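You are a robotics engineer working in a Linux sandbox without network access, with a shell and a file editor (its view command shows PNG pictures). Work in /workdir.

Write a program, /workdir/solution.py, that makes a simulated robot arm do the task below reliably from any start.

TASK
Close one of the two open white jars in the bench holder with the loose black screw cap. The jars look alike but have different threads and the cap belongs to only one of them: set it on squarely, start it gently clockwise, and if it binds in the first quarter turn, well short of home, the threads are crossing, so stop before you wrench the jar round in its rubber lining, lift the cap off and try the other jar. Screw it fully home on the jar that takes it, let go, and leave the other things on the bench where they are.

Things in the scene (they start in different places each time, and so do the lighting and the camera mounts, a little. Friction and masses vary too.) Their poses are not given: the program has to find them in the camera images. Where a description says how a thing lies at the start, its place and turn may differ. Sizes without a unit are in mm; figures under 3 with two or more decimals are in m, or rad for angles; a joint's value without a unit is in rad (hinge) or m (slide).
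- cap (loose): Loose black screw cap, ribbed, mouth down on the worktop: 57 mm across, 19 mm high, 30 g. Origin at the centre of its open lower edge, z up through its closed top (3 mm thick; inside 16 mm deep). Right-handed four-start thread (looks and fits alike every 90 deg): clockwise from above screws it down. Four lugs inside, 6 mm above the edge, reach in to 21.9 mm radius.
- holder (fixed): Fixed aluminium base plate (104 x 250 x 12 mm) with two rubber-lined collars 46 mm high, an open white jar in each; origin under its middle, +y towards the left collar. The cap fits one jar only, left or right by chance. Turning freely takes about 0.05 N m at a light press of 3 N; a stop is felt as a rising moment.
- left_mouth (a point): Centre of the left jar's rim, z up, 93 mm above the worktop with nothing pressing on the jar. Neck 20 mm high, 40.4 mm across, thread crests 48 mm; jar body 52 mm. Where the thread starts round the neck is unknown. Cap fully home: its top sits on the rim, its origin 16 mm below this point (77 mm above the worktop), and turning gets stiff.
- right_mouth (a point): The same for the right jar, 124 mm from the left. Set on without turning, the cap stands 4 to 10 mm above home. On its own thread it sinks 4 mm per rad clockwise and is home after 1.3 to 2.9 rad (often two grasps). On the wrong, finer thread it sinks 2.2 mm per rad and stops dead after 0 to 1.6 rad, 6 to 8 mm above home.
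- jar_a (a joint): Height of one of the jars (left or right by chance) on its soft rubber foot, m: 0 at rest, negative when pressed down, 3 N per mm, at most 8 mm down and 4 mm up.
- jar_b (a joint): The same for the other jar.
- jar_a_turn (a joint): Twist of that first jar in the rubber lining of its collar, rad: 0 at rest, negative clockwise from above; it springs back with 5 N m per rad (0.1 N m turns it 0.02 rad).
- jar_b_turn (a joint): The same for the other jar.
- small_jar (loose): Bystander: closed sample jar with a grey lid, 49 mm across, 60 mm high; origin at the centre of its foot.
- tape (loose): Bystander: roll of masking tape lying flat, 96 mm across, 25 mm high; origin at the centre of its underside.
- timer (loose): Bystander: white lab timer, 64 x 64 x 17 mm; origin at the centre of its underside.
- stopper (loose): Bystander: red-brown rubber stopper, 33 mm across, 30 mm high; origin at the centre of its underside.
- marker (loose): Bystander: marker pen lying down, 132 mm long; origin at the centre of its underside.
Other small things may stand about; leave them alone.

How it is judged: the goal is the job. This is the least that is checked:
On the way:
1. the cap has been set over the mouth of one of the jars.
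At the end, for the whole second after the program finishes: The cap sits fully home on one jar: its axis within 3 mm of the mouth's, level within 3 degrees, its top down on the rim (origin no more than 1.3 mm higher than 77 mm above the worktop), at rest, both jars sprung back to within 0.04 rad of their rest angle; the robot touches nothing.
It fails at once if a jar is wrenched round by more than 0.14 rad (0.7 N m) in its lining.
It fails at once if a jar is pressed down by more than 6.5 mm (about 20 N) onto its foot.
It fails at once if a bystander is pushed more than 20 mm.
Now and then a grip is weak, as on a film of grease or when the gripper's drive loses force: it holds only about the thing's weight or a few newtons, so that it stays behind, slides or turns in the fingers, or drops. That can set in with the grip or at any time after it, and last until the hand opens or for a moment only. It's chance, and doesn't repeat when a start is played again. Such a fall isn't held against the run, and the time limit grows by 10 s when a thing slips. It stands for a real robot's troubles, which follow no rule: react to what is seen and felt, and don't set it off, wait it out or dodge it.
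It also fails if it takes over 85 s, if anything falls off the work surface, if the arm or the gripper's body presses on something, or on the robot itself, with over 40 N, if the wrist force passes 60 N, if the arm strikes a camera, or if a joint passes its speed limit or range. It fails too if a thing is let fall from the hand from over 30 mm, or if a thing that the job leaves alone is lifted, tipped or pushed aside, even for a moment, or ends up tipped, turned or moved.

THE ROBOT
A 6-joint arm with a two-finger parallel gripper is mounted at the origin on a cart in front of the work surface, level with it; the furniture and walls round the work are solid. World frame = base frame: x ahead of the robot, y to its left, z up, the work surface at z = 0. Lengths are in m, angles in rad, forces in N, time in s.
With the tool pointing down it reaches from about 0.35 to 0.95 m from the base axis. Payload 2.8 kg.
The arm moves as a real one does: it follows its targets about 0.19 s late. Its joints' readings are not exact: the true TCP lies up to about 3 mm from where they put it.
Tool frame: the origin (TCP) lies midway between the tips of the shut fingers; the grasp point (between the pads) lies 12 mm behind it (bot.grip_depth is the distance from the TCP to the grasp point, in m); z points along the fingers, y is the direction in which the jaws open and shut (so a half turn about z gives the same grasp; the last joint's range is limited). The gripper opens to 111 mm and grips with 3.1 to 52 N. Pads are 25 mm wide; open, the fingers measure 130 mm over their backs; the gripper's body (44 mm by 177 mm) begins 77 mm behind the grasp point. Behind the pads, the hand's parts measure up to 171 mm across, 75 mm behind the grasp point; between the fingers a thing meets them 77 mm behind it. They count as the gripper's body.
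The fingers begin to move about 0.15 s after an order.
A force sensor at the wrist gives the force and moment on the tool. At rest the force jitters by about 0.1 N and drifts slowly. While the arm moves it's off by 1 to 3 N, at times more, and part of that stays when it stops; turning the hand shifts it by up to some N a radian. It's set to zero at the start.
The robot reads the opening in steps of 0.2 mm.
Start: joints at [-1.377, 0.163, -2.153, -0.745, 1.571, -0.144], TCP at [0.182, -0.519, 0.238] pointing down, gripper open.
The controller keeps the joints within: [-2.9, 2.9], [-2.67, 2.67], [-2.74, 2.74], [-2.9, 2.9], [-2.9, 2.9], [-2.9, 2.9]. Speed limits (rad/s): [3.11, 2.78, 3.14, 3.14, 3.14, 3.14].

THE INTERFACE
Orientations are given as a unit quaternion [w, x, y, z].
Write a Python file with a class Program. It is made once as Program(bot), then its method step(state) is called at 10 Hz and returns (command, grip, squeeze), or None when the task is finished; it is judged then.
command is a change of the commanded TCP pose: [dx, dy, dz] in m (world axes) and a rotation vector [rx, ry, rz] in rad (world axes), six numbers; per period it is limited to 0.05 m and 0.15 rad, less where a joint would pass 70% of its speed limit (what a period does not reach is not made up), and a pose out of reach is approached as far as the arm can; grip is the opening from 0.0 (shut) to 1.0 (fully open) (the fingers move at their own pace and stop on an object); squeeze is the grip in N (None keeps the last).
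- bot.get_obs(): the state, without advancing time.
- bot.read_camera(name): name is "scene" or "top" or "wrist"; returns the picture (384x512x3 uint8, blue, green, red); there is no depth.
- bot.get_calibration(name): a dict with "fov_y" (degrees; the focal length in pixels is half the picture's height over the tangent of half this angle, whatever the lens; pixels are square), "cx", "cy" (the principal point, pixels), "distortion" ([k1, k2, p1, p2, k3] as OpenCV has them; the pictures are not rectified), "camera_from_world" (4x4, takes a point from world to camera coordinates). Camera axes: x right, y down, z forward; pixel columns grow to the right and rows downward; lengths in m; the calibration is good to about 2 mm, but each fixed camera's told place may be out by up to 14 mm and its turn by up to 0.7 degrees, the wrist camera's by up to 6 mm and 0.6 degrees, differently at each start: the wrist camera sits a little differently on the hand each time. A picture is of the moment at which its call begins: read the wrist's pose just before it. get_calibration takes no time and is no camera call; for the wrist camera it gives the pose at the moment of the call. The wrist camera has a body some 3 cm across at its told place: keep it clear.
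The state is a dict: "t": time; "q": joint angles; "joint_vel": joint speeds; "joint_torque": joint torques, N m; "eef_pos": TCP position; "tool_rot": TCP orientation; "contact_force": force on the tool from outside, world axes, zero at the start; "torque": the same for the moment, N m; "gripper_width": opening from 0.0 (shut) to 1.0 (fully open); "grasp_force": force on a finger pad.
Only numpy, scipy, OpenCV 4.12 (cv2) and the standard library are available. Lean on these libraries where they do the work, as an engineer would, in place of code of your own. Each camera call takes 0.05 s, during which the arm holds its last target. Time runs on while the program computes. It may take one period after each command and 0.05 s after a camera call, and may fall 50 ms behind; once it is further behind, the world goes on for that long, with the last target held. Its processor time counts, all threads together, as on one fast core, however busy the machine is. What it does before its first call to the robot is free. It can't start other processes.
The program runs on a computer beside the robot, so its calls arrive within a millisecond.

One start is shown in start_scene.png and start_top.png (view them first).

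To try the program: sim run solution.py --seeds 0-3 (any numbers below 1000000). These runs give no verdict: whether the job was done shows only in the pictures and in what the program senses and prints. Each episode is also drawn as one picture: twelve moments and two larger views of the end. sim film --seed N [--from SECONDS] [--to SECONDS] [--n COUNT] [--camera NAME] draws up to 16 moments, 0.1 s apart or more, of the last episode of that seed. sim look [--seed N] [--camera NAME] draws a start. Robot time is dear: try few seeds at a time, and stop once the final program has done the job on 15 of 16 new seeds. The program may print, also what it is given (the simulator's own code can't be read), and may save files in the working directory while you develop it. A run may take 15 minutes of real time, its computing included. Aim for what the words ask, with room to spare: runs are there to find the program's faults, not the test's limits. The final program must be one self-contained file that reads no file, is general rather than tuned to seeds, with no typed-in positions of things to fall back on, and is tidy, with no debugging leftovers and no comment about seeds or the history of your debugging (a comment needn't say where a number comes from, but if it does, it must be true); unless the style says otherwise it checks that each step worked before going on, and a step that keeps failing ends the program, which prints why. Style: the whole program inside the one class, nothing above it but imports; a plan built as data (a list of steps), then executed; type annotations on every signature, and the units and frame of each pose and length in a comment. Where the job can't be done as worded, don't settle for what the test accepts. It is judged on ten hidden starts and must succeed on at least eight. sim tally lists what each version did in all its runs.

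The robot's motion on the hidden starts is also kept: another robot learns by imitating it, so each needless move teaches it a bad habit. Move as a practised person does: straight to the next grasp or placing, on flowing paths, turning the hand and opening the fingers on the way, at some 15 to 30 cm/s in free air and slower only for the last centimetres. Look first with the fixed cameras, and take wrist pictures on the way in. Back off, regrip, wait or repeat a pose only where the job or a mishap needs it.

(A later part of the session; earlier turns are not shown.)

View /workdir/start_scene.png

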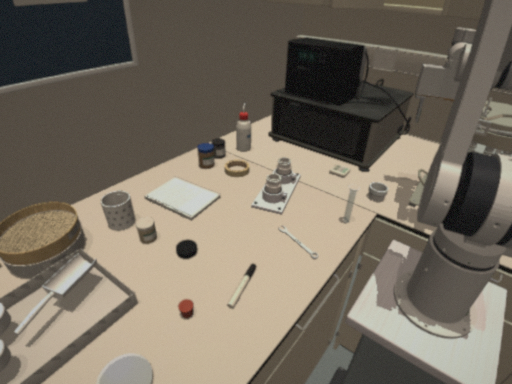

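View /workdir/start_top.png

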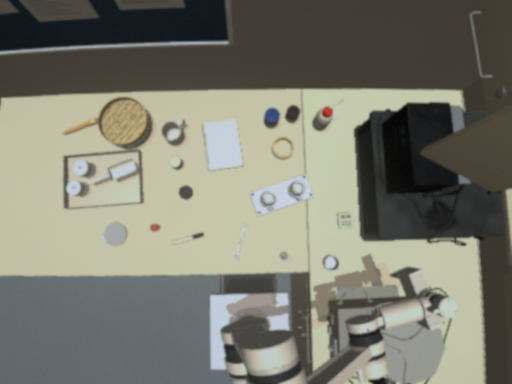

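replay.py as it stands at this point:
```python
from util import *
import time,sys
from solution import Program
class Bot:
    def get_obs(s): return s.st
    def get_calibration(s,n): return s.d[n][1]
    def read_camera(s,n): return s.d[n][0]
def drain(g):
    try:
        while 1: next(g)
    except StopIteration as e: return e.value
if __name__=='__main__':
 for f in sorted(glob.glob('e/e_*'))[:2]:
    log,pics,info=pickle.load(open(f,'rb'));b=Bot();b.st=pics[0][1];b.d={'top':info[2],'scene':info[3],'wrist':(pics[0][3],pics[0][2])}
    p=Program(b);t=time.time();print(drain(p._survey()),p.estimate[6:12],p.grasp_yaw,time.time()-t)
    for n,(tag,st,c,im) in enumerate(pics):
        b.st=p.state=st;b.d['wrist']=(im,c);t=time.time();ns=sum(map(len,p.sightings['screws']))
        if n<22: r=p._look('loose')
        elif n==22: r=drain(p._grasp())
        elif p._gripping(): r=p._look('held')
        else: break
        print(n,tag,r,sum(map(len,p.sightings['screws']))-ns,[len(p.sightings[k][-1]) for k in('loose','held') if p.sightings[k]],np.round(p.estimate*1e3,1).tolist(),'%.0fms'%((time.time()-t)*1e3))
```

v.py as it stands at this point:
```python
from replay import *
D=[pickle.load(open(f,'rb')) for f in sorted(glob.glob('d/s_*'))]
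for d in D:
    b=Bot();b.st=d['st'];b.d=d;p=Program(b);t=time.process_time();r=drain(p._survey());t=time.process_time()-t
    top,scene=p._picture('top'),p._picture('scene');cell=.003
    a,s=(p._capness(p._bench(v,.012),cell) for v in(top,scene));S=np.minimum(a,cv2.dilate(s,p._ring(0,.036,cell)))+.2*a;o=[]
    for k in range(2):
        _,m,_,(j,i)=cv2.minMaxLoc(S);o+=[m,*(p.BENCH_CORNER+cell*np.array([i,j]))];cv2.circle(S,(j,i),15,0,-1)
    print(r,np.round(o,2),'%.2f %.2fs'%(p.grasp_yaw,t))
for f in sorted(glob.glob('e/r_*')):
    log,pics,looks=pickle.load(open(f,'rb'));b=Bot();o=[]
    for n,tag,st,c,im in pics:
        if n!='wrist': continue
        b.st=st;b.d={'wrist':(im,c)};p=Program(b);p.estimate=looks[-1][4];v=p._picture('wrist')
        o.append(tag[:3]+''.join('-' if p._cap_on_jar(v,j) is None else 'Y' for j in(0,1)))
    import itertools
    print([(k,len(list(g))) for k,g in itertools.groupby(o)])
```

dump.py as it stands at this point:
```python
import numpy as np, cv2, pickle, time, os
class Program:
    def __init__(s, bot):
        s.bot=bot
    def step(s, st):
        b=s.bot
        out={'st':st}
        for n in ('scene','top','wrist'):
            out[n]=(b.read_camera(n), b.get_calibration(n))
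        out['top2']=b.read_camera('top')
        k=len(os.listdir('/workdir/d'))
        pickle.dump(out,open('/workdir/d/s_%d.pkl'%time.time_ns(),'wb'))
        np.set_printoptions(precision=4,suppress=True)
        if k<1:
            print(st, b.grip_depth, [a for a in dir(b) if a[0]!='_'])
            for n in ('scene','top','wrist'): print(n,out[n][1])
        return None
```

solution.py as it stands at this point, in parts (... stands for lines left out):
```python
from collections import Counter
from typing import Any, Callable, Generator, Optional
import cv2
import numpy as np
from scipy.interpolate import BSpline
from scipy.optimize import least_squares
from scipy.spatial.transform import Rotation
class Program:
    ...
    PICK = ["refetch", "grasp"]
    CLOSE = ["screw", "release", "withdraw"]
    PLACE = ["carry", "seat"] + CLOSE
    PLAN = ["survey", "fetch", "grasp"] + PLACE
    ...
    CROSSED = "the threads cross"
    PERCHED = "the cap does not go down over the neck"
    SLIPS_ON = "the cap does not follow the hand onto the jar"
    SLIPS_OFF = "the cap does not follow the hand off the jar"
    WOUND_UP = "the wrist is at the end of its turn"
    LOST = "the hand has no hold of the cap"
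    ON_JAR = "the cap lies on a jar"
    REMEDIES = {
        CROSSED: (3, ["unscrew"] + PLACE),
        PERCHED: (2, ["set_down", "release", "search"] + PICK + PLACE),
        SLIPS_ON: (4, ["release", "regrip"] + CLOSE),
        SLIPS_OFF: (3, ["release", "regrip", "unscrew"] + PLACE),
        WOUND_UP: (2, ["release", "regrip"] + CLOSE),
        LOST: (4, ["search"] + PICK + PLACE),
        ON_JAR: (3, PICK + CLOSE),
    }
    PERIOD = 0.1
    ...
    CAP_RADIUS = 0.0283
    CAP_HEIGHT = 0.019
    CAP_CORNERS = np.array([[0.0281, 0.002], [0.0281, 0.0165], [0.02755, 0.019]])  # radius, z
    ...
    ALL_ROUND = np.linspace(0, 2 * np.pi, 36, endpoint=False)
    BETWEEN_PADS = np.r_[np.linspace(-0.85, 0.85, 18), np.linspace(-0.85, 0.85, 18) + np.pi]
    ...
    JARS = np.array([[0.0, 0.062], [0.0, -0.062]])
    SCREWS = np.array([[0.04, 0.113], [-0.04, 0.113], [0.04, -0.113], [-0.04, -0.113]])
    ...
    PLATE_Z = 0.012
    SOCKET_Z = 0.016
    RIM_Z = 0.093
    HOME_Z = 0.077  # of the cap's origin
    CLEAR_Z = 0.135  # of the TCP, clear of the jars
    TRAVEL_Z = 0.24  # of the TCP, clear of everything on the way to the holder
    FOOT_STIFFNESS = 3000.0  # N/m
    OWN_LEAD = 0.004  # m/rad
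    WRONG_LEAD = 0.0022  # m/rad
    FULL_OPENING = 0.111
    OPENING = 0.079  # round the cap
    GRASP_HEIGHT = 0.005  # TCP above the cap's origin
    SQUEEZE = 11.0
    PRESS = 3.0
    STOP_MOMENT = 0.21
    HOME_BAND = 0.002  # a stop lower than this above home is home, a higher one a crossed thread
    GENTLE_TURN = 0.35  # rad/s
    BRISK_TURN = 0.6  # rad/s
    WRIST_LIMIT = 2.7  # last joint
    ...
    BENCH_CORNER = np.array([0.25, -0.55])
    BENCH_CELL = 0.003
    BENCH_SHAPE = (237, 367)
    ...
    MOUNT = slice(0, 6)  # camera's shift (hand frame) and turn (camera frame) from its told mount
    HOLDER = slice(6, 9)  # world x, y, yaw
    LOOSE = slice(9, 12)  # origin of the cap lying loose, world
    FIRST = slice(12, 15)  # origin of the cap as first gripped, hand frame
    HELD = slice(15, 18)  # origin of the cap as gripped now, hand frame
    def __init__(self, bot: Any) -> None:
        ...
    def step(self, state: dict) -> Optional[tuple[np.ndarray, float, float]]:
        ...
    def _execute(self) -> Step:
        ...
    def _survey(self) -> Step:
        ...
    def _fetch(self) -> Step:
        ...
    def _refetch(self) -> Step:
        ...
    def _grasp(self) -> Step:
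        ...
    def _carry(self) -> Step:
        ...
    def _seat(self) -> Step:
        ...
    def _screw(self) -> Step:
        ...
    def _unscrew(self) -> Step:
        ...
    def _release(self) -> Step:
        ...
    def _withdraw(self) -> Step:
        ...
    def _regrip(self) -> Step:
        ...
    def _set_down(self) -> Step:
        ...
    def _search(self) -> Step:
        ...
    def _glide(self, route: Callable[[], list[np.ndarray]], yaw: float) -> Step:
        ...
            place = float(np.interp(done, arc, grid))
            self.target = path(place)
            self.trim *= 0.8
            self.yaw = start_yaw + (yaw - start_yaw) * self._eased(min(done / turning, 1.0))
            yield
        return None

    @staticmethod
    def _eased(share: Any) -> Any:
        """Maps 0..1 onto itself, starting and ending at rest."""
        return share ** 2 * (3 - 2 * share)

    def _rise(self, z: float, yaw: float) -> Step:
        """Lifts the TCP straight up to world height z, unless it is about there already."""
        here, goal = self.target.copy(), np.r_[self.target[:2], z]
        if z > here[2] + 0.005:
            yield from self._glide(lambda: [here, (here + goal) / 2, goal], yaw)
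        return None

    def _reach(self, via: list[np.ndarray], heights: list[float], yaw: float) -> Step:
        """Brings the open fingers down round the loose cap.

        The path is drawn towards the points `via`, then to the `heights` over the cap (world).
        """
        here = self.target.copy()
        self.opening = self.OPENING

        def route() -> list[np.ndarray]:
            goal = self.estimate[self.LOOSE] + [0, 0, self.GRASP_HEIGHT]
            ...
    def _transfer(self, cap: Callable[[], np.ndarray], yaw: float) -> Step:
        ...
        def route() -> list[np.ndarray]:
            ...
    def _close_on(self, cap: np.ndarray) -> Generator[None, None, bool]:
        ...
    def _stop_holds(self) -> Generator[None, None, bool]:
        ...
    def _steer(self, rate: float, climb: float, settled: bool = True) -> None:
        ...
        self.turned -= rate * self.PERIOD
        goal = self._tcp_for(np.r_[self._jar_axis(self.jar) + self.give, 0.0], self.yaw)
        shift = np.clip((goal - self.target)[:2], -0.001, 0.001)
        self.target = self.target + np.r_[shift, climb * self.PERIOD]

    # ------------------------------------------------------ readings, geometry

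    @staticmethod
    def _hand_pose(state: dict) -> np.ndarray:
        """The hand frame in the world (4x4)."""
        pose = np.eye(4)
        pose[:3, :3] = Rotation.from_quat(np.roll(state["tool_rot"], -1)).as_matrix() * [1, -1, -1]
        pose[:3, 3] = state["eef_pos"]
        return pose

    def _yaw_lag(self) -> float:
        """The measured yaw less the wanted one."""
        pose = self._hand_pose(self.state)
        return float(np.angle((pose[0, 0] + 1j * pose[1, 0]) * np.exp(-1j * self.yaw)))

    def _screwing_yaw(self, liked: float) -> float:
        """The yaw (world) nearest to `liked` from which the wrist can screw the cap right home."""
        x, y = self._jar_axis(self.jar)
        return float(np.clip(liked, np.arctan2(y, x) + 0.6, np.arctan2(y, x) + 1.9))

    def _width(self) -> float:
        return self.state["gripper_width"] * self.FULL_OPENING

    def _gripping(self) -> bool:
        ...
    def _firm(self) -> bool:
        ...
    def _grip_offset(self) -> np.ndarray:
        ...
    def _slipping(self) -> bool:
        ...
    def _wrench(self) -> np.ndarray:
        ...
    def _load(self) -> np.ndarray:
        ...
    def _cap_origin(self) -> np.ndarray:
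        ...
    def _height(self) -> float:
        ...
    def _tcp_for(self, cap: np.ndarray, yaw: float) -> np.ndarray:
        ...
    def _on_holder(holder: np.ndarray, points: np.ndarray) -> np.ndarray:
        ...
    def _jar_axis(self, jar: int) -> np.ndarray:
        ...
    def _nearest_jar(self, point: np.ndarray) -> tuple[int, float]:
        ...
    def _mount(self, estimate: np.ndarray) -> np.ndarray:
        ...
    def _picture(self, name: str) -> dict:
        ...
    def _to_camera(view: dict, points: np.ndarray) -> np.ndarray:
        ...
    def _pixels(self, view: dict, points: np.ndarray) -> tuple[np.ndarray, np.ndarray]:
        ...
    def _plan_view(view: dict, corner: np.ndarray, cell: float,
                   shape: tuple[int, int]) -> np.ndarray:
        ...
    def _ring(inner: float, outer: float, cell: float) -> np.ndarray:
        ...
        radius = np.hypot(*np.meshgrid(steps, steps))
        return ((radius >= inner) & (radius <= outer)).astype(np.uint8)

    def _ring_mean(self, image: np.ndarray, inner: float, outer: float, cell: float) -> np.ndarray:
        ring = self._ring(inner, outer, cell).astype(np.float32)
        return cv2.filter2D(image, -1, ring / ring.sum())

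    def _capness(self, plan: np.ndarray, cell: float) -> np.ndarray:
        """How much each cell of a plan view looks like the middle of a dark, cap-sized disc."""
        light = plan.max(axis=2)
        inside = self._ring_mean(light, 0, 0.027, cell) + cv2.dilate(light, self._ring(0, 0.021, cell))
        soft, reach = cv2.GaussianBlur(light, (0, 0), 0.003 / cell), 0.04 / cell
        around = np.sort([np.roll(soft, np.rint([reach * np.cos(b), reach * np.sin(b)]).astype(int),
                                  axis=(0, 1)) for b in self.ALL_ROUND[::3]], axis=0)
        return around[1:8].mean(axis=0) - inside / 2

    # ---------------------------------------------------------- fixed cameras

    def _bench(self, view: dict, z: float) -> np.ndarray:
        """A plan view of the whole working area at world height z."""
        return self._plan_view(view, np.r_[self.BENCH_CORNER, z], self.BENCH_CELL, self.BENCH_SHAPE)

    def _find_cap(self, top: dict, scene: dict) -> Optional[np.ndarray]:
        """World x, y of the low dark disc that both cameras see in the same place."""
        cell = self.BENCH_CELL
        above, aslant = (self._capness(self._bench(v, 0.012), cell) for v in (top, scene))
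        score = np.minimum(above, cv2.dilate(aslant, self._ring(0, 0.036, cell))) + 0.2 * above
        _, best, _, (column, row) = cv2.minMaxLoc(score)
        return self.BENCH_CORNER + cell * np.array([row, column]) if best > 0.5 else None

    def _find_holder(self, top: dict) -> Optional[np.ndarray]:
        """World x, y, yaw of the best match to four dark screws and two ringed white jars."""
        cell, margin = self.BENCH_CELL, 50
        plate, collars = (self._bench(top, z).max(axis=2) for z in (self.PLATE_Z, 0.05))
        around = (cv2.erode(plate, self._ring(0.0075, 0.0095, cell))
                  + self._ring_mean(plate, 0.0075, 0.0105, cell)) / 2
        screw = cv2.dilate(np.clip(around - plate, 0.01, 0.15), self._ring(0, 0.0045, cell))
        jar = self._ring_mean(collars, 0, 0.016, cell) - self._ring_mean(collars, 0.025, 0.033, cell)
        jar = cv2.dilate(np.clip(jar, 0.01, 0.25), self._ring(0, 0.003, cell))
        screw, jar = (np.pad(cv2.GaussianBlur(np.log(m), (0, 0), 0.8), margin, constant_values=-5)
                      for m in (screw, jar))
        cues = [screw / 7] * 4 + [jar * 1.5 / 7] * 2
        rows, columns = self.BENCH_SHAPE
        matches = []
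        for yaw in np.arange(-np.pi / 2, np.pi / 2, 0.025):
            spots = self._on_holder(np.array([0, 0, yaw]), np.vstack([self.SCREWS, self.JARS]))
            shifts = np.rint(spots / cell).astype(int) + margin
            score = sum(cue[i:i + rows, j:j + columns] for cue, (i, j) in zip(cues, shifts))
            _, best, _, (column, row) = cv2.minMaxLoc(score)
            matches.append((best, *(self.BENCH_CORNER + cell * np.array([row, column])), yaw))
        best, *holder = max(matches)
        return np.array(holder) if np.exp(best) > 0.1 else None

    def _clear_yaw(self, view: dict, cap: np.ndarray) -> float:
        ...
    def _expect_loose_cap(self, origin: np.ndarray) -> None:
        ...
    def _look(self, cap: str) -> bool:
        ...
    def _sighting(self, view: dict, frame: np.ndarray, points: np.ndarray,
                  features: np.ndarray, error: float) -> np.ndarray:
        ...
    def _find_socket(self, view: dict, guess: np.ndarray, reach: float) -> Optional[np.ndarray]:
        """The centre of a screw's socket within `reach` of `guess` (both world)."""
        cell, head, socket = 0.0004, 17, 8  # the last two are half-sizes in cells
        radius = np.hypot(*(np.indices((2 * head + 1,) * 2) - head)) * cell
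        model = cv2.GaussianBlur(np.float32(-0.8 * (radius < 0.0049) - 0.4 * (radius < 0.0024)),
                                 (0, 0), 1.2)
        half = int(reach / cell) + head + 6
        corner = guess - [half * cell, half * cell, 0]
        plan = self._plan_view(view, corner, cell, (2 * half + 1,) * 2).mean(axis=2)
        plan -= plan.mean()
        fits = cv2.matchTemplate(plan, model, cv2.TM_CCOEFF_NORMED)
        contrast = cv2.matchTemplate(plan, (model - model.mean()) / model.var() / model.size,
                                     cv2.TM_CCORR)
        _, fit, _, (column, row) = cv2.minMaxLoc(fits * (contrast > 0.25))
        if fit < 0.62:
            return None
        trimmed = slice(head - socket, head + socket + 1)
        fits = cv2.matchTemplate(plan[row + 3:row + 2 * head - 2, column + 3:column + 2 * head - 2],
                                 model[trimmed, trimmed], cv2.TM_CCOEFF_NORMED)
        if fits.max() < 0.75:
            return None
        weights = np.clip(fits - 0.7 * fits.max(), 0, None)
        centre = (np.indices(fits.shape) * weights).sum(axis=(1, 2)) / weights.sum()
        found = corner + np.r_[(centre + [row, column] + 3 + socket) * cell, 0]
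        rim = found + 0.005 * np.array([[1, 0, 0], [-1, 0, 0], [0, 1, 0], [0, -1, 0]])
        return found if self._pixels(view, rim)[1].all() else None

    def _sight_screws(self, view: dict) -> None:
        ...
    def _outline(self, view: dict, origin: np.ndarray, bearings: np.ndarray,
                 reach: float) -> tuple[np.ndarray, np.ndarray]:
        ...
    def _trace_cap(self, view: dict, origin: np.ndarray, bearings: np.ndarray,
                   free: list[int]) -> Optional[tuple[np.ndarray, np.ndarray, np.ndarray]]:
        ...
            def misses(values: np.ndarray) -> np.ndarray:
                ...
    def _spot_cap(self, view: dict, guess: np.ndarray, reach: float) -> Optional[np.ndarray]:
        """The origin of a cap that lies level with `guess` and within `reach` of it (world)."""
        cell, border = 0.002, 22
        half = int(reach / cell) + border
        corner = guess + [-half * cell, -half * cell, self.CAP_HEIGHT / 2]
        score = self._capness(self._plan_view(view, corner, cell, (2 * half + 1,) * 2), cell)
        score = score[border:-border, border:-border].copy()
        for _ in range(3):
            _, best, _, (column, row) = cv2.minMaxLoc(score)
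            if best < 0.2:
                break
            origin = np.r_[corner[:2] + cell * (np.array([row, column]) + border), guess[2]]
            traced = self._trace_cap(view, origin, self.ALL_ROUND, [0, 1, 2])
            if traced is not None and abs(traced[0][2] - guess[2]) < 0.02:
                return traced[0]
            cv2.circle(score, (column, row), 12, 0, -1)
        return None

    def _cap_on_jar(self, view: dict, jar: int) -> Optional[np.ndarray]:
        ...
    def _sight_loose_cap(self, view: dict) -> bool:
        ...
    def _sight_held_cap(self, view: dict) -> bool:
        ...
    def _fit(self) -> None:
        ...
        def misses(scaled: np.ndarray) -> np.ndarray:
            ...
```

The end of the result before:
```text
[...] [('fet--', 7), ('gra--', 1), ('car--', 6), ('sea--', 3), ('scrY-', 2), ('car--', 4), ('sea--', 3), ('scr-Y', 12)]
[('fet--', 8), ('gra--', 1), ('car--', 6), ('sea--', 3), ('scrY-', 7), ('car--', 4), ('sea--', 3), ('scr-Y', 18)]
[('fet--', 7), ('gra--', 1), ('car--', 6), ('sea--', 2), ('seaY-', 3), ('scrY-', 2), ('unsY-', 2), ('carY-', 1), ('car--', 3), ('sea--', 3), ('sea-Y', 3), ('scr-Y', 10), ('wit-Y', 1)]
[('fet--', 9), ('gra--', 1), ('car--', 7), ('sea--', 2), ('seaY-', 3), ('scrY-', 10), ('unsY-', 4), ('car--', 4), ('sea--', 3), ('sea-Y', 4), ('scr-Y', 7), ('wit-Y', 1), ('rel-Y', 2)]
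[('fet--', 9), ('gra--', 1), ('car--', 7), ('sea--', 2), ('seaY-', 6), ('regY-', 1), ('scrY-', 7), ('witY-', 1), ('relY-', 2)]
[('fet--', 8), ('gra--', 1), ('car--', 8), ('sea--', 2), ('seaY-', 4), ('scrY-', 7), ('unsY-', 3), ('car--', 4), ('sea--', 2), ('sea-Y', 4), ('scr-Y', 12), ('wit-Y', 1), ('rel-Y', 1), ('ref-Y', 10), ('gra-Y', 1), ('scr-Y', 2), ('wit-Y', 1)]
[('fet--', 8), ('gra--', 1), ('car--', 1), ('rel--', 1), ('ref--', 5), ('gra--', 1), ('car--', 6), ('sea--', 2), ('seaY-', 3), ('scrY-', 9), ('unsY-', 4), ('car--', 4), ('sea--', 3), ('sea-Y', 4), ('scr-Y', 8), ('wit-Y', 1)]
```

```bash
cd /workdir; cat > v.py <<'E'
from replay import *
D=[pickle.load(open(f,'rb')) for f in sorted(glob.glob('d/s_*'))]
def ncc(p,plan,cell,r):
    l=plan.max(2);m=cv2.GaussianBlur(np.float32(np.pad(1-p._ring(0,r,cell),int(.011/cell),constant_values=1)),(0,0),.003/cell)
    h=len(m)//2;return cv2.matchTemplate(np.pad(l,h,mode='edge'),m,cv2.TM_CCOEFF_NORMED)
for d in D:
    b=Bot();b.st=d['st'];b.d=d;p=Program(b)
    top,scene=p._picture('top'),p._picture('scene');cell=.003
    A,B=(p._bench(v,.012) for v in(top,scene))
    a,s=p._capness(A,cell),cv2.dilate(p._capness(B,cell),p._ring(0,.036,cell));na,ns=ncc(p,A,cell,.0285),cv2.dilate(ncc(p,B,cell,.032),p._ring(0,.036,cell))
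    S=na*ns*(np.minimum(a,s)>.3);o=[]
    for k in range(3):
        _,m,_,(j,i)=cv2.minMaxLoc(S);o+=['%.2f (%.2f %.2f) n %.2f %.2f c %.2f %.2f |'%(m,*(p.BENCH_CORNER+cell*np.array([i,j])),na[i,j],ns[i,j],a[i,j],s[i,j])];cv2.circle(S,(j,i),15,0,-1)
    print(*o)
E
OMP_NUM_THREADS=1 python3 v.py
```

```text
0.94 (0.45 0.32) n 0.97 0.96 c 0.98 1.52 | 0.69 (0.65 0.28) n 0.82 0.85 c 0.31 0.41 | 0.55 (0.91 -0.21) n 0.87 0.64 c 0.80 0.68 |
0.88 (0.63 0.23) n 0.96 0.92 c 1.33 1.40 | 0.60 (0.85 -0.09) n 0.77 0.78 c 0.41 0.43 | 0.43 (0.39 -0.49) n 0.82 0.53 c 0.66 0.34 |
0.93 (0.42 0.17) n 0.97 0.95 c 1.06 0.87 | 0.47 (0.91 -0.21) n 0.82 0.58 c 0.77 0.34 | 0.44 (0.41 -0.51) n 0.79 0.55 c 0.54 0.44 |
0.92 (0.47 0.15) n 0.98 0.94 c 0.76 1.38 | 0.58 (0.85 -0.33) n 0.81 0.72 c 0.35 0.31 | 0.51 (0.26 -0.51) n 0.73 0.70 c 0.53 0.39 |
0.89 (0.59 0.16) n 0.97 0.92 c 1.01 1.37 | 0.56 (0.85 -0.32) n 0.81 0.69 c 0.34 0.32 | 0.49 (0.86 -0.11) n 0.72 0.68 c 0.32 0.47 |
0.93 (0.53 0.29) n 0.98 0.94 c 0.82 1.08 | 0.55 (0.86 -0.11) n 0.79 0.70 c 0.30 0.31 | 0.37 (0.91 -0.21) n 0.79 0.47 c 0.67 0.33 |
0.92 (0.45 0.30) n 0.96 0.96 c 1.14 1.04 | 0.50 (0.85 -0.11) n 0.77 0.65 c 0.42 0.32 | 0.45 (0.39 -0.51) n 0.82 0.55 c 0.66 0.36 |
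0.92 (0.49 0.17) n 0.98 0.94 c 1.03 0.99 | 0.53 (0.90 -0.20) n 0.87 0.61 c 1.00 0.31 | 0.50 (0.85 -0.31) n 0.72 0.70 c 0.34 0.31 |
0.93 (0.45 0.29) n 0.98 0.95 c 0.96 0.95 | 0.43 (0.40 -0.52) n 0.77 0.56 c 0.71 0.47 | 0.31 (0.27 -0.55) n 0.55 0.56 c 0.34 0.36 |
0.92 (0.45 0.26) n 0.97 0.94 c 1.16 1.49 | 0.55 (0.87 -0.11) n 0.79 0.70 c 0.42 0.33 | 0.51 (0.42 -0.51) n 0.82 0.63 c 0.69 0.79 |
0.92 (0.47 0.19) n 0.98 0.94 c 0.85 0.78 | 0.39 (0.40 -0.51) n 0.74 0.53 c 0.36 0.36 | 0.26 (0.81 -0.51) n 0.65 0.40 c 0.49 0.33 |
0.90 (0.44 0.14) n 0.95 0.95 c 1.21 1.30 | 0.45 (0.39 -0.52) n 0.80 0.56 c 0.61 0.37 | 0.27 (0.81 -0.52) n 0.58 0.47 c 0.44 0.66 |
```

```bash
cd /workdir; python3 - <<'E'
s=open('solution.py').read()
def rep(a,b):
    global s
    assert s.count(a)==1,a
    s=s.replace(a,b)
def between(a,b,new):
    global s
    i=s.index(a);j=s.index(b,i);s=s[:i]+new+s[j:]
between('    def _capness','    # ---------------------------------------------------------- fixed','''    @staticmethod
    def _match(image: np.ndarray, model: np.ndarray, contrast: float) -> np.ndarray:
        """Correlates a model with an image, marking down matches fainter than `contrast`."""
        image = image - image.mean()
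        strength = cv2.matchTemplate(image, (model - model.mean()) / model.var() / model.size,
                                     cv2.TM_CCORR)
        return (cv2.matchTemplate(image, model, cv2.TM_CCOEFF_NORMED)
                * np.clip(strength / contrast, 0, 1))

    def _dark_disc(self, plan: np.ndarray, radius: float, cell: float) -> np.ndarray:
        """How much each cell of a plan view looks like the middle of a dark disc, up to 1."""
        disc = np.pad(self._ring(0, radius, cell), int(0.011 / cell)).astype(np.float32)
        model = -cv2.GaussianBlur(disc, (0, 0), 0.003 / cell)
        return self._match(np.pad(plan.max(axis=2), len(model) // 2, mode="edge"), model, 0.55)

''')
between('        above, aslant = (self._capness','    def _find_holder','''        above = self._dark_disc(self._bench(top, 0.012), self.CAP_RADIUS, cell)
        aslant = self._dark_disc(self._bench(scene, 0.012), self.CAP_RADIUS + 0.004, cell)
        score = above * cv2.dilate(aslant, self._ring(0, 0.04, cell))
        _, best, _, (column, row) = cv2.minMaxLoc(score)
        return self.BENCH_CORNER + cell * np.array([row, column]) if best > 0.6 else None

''')
between('        plan -= plan.mean()','        if fit < 0.62','''        _, fit, _, (column, row) = cv2.minMaxLoc(self._match(plan, model, 0.3))
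''')
rep('''        fits = cv2.matchTemplate(plan[row + 3:row + 2 * head - 2, column + 3:column + 2 * head - 2],
                                 model[trimmed, trimmed], cv2.TM_CCOEFF_NORMED)
''','''        fits = self._match(plan[row + 3:row + 2 * head - 2, column + 3:column + 2 * head - 2],
                           model[trimmed, trimmed], 0.1)
''')
rep('''        score = self._capness(self._plan_view(view, corner, cell, (2 * half + 1,) * 2), cell)
        score = score[border:-border, border:-border].copy()
''','''        plan = self._plan_view(view, corner, cell, (2 * half + 1,) * 2)
        score = self._dark_disc(plan, self.CAP_RADIUS + 0.001, cell)
        score = score[border:-border, border:-border].copy()
''')
rep('if best < 0.2:','if best < 0.4:')
rep('        best, *holder = max(matches)\n','        best, *holder = max(matches)\n')
open('solution.py','w').write(s)
E
sim run dump.py --seeds 100-123 | tail -1
cat > v.py <<'E'
from replay import *
import solution
src=open('solution.py').read().replace("        best, *holder = max(matches)\n","        best, *holder = max(matches); self.hs=(np.exp(best),np.exp(max(m[0] for m in matches if np.hypot(m[1]-holder[0],m[2]-holder[1])>.04 or abs(m[3]-holder[2])>.4)))\n").replace("        return self.BENCH_CORNER + cell * np.array([row, column]) if","        cv2.circle(score,(column,row),15,0,-1);self.cs=(best,score.max())\n        return self.BENCH_CORNER + cell * np.array([row, column]) if")
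exec(src)
ims=[]
for f in sorted(glob.glob('d/s_*')):
    d=pickle.load(open(f,'rb'));b=Bot();b.st=d['st'];b.d=d;p=Program(b);r=drain(p._survey())
    print(r,np.round(p.estimate[6:11],2),np.round(p.hs,3),np.round(p.cs,2),'%.2f'%p.grasp_yaw)
    c=p.estimate[9:11];im=ortho(*d['top'],.01,c[0]-.12,c[0]+.12,c[1]-.12,c[1]+.12,.001)[:240,:240].copy();y=p.grasp_yaw
    for sg in(1,-1):
        P=np.array([[a,sg*w] for a,w in((-.0125,.0395),(.0125,.0395),(.0125,.049),(-.0125,.049))])@np.array([[np.cos(y),np.sin(y)],[-np.sin(y),np.cos(y)]])
        cv2.polylines(im,[np.int32(120-P[:,::-1]*1000)],1,(0,0,255))
    ims.append(im)
cv2.imwrite('o.png',np.vstack([np.hstack(ims[i:i+6]) for i in range(0,36,6)]))
E
OMP_NUM_THREADS=1 python3 v.py
```

View /workdir/o.png

```text
24 run
None [ 0.61 -0.14 -0.07  0.45  0.32] [0.184 0.09 ] [0.94 0.73] 1.21
None [0.56 0.02 0.48 0.63 0.24] [0.182 0.107] [0.89 0.56] 0.96
None [ 0.48 -0.11 -0.62  0.42  0.17] [0.166 0.124] [0.93 0.36] 0.99
None [ 0.55 -0.08  0.15  0.48  0.15] [0.175 0.108] [0.93 0.44] 0.91
None [ 0.6  -0.09  0.08  0.6   0.16] [0.176 0.114] [0.9  0.49] 0.86
None [ 0.54 -0.14 -0.07  0.53  0.29] [0.173 0.092] [0.93 0.37] 1.10
None [ 0.56 -0.03  0.25  0.45  0.3 ] [0.17  0.124] [0.93 0.45] 1.28
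None [ 0.57 -0.04  0.05  0.49  0.17] [0.179 0.107] [0.93 0.52] 0.94
None [0.58 0.05 0.08 0.45 0.29] [0.163 0.104] [0.94 0.43] 1.17
None [ 0.57 -0.13  0.15  0.45  0.26] [0.175 0.098] [0.93 0.53] 1.13
None [ 0.53 -0.14 -0.2   0.47  0.19] [0.169 0.084] [0.93 0.35] 0.99
None [ 0.5  -0.08 -0.07  0.44  0.14] [0.164 0.086] [0.9  0.44] 0.90
None [ 0.57 -0.07  0.25  0.51  0.3 ] [0.18  0.094] [0.93 0.52] 1.13
None [ 0.56 -0.13  0.38  0.53  0.21] [0.179 0.107] [0.91 0.48] 0.98
None [ 0.47 -0.13  0.28  0.43  0.26] [0.178 0.107] [0.94 0.48] 1.15
None [ 0.5  -0.09 -0.62  0.41  0.25] [0.167 0.093] [0.95 0.4 ] 1.16
None [ 0.5  -0.04 -0.17  0.6   0.27] [0.178 0.094] [0.91 0.54] 1.02
None [ 0.56 -0.01  0.3   0.47  0.15] [0.179 0.094] [0.91 0.42] 0.92
None [ 0.51 -0.16  0.1   0.43  0.32] [0.167 0.097] [0.94 0.45] 1.53
None [ 0.57 -0.03  0.25  0.53  0.26] [0.18 0.11] [0.93 0.47] 1.06
None [ 0.6  -0.09  0.3   0.53  0.24] [0.179 0.111] [0.94 0.5 ] 1.03
None [ 0.47 -0.1  -0.4   0.41  0.21] [0.161 0.082] [0.93 0.38] 1.08
None [ 0.57 -0.05 -0.05  0.38  0.24] [0.174 0.095] [0.94 0.52] 1.16
None [ 0.56 -0.12 -0.07  0.48  0.3 ] [0.166 0.097] [0.93 0.34] 1.16
None [ 0.52 -0.01 -0.3   0.54  0.34] [0.18  0.085] [0.95 0.44] 1.16
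None [ 0.59 -0.12  0.05  0.59  0.27] [0.163 0.108] [0.93 0.49] 1.03
None [ 0.53 -0.28  0.15  0.5   0.16] [0.176 0.097] [0.93 0.41] 0.92
None [ 0.52 -0.06  0.    0.54  0.16] [0.178 0.115] [0.9  0.46] 0.89
None [ 0.5  -0.06  0.25  0.5   0.31] [0.172 0.099] [0.93 0.39] 1.16
None [ 0.5  -0.09 -0.35  0.6   0.27] [0.171 0.086] [0.93 0.37] 1.02
None [ 0.52 -0.06 -0.27  0.52  0.19] [0.181 0.107] [0.93 0.46] 0.95
None [ 0.57 -0.08  0.    0.42  0.2 ] [0.159 0.099] [0.93 0.47] 1.43
None [ 0.6  -0.23 -0.35  0.43  0.13] [0.174 0.131] [0.92 0.53] 0.90
None [ 0.54 -0.07  0.15  0.51  0.21] [0.176 0.077] [0.93 0.51] 1.00
None [ 0.5  -0.13 -0.25  0.53  0.27] [0.16  0.105] [0.93 0.49] 1.08
None [ 0.51 -0.15 -0.55  0.5   0.37] [0.131 0.092] [0.92 0.31] 1.24
```

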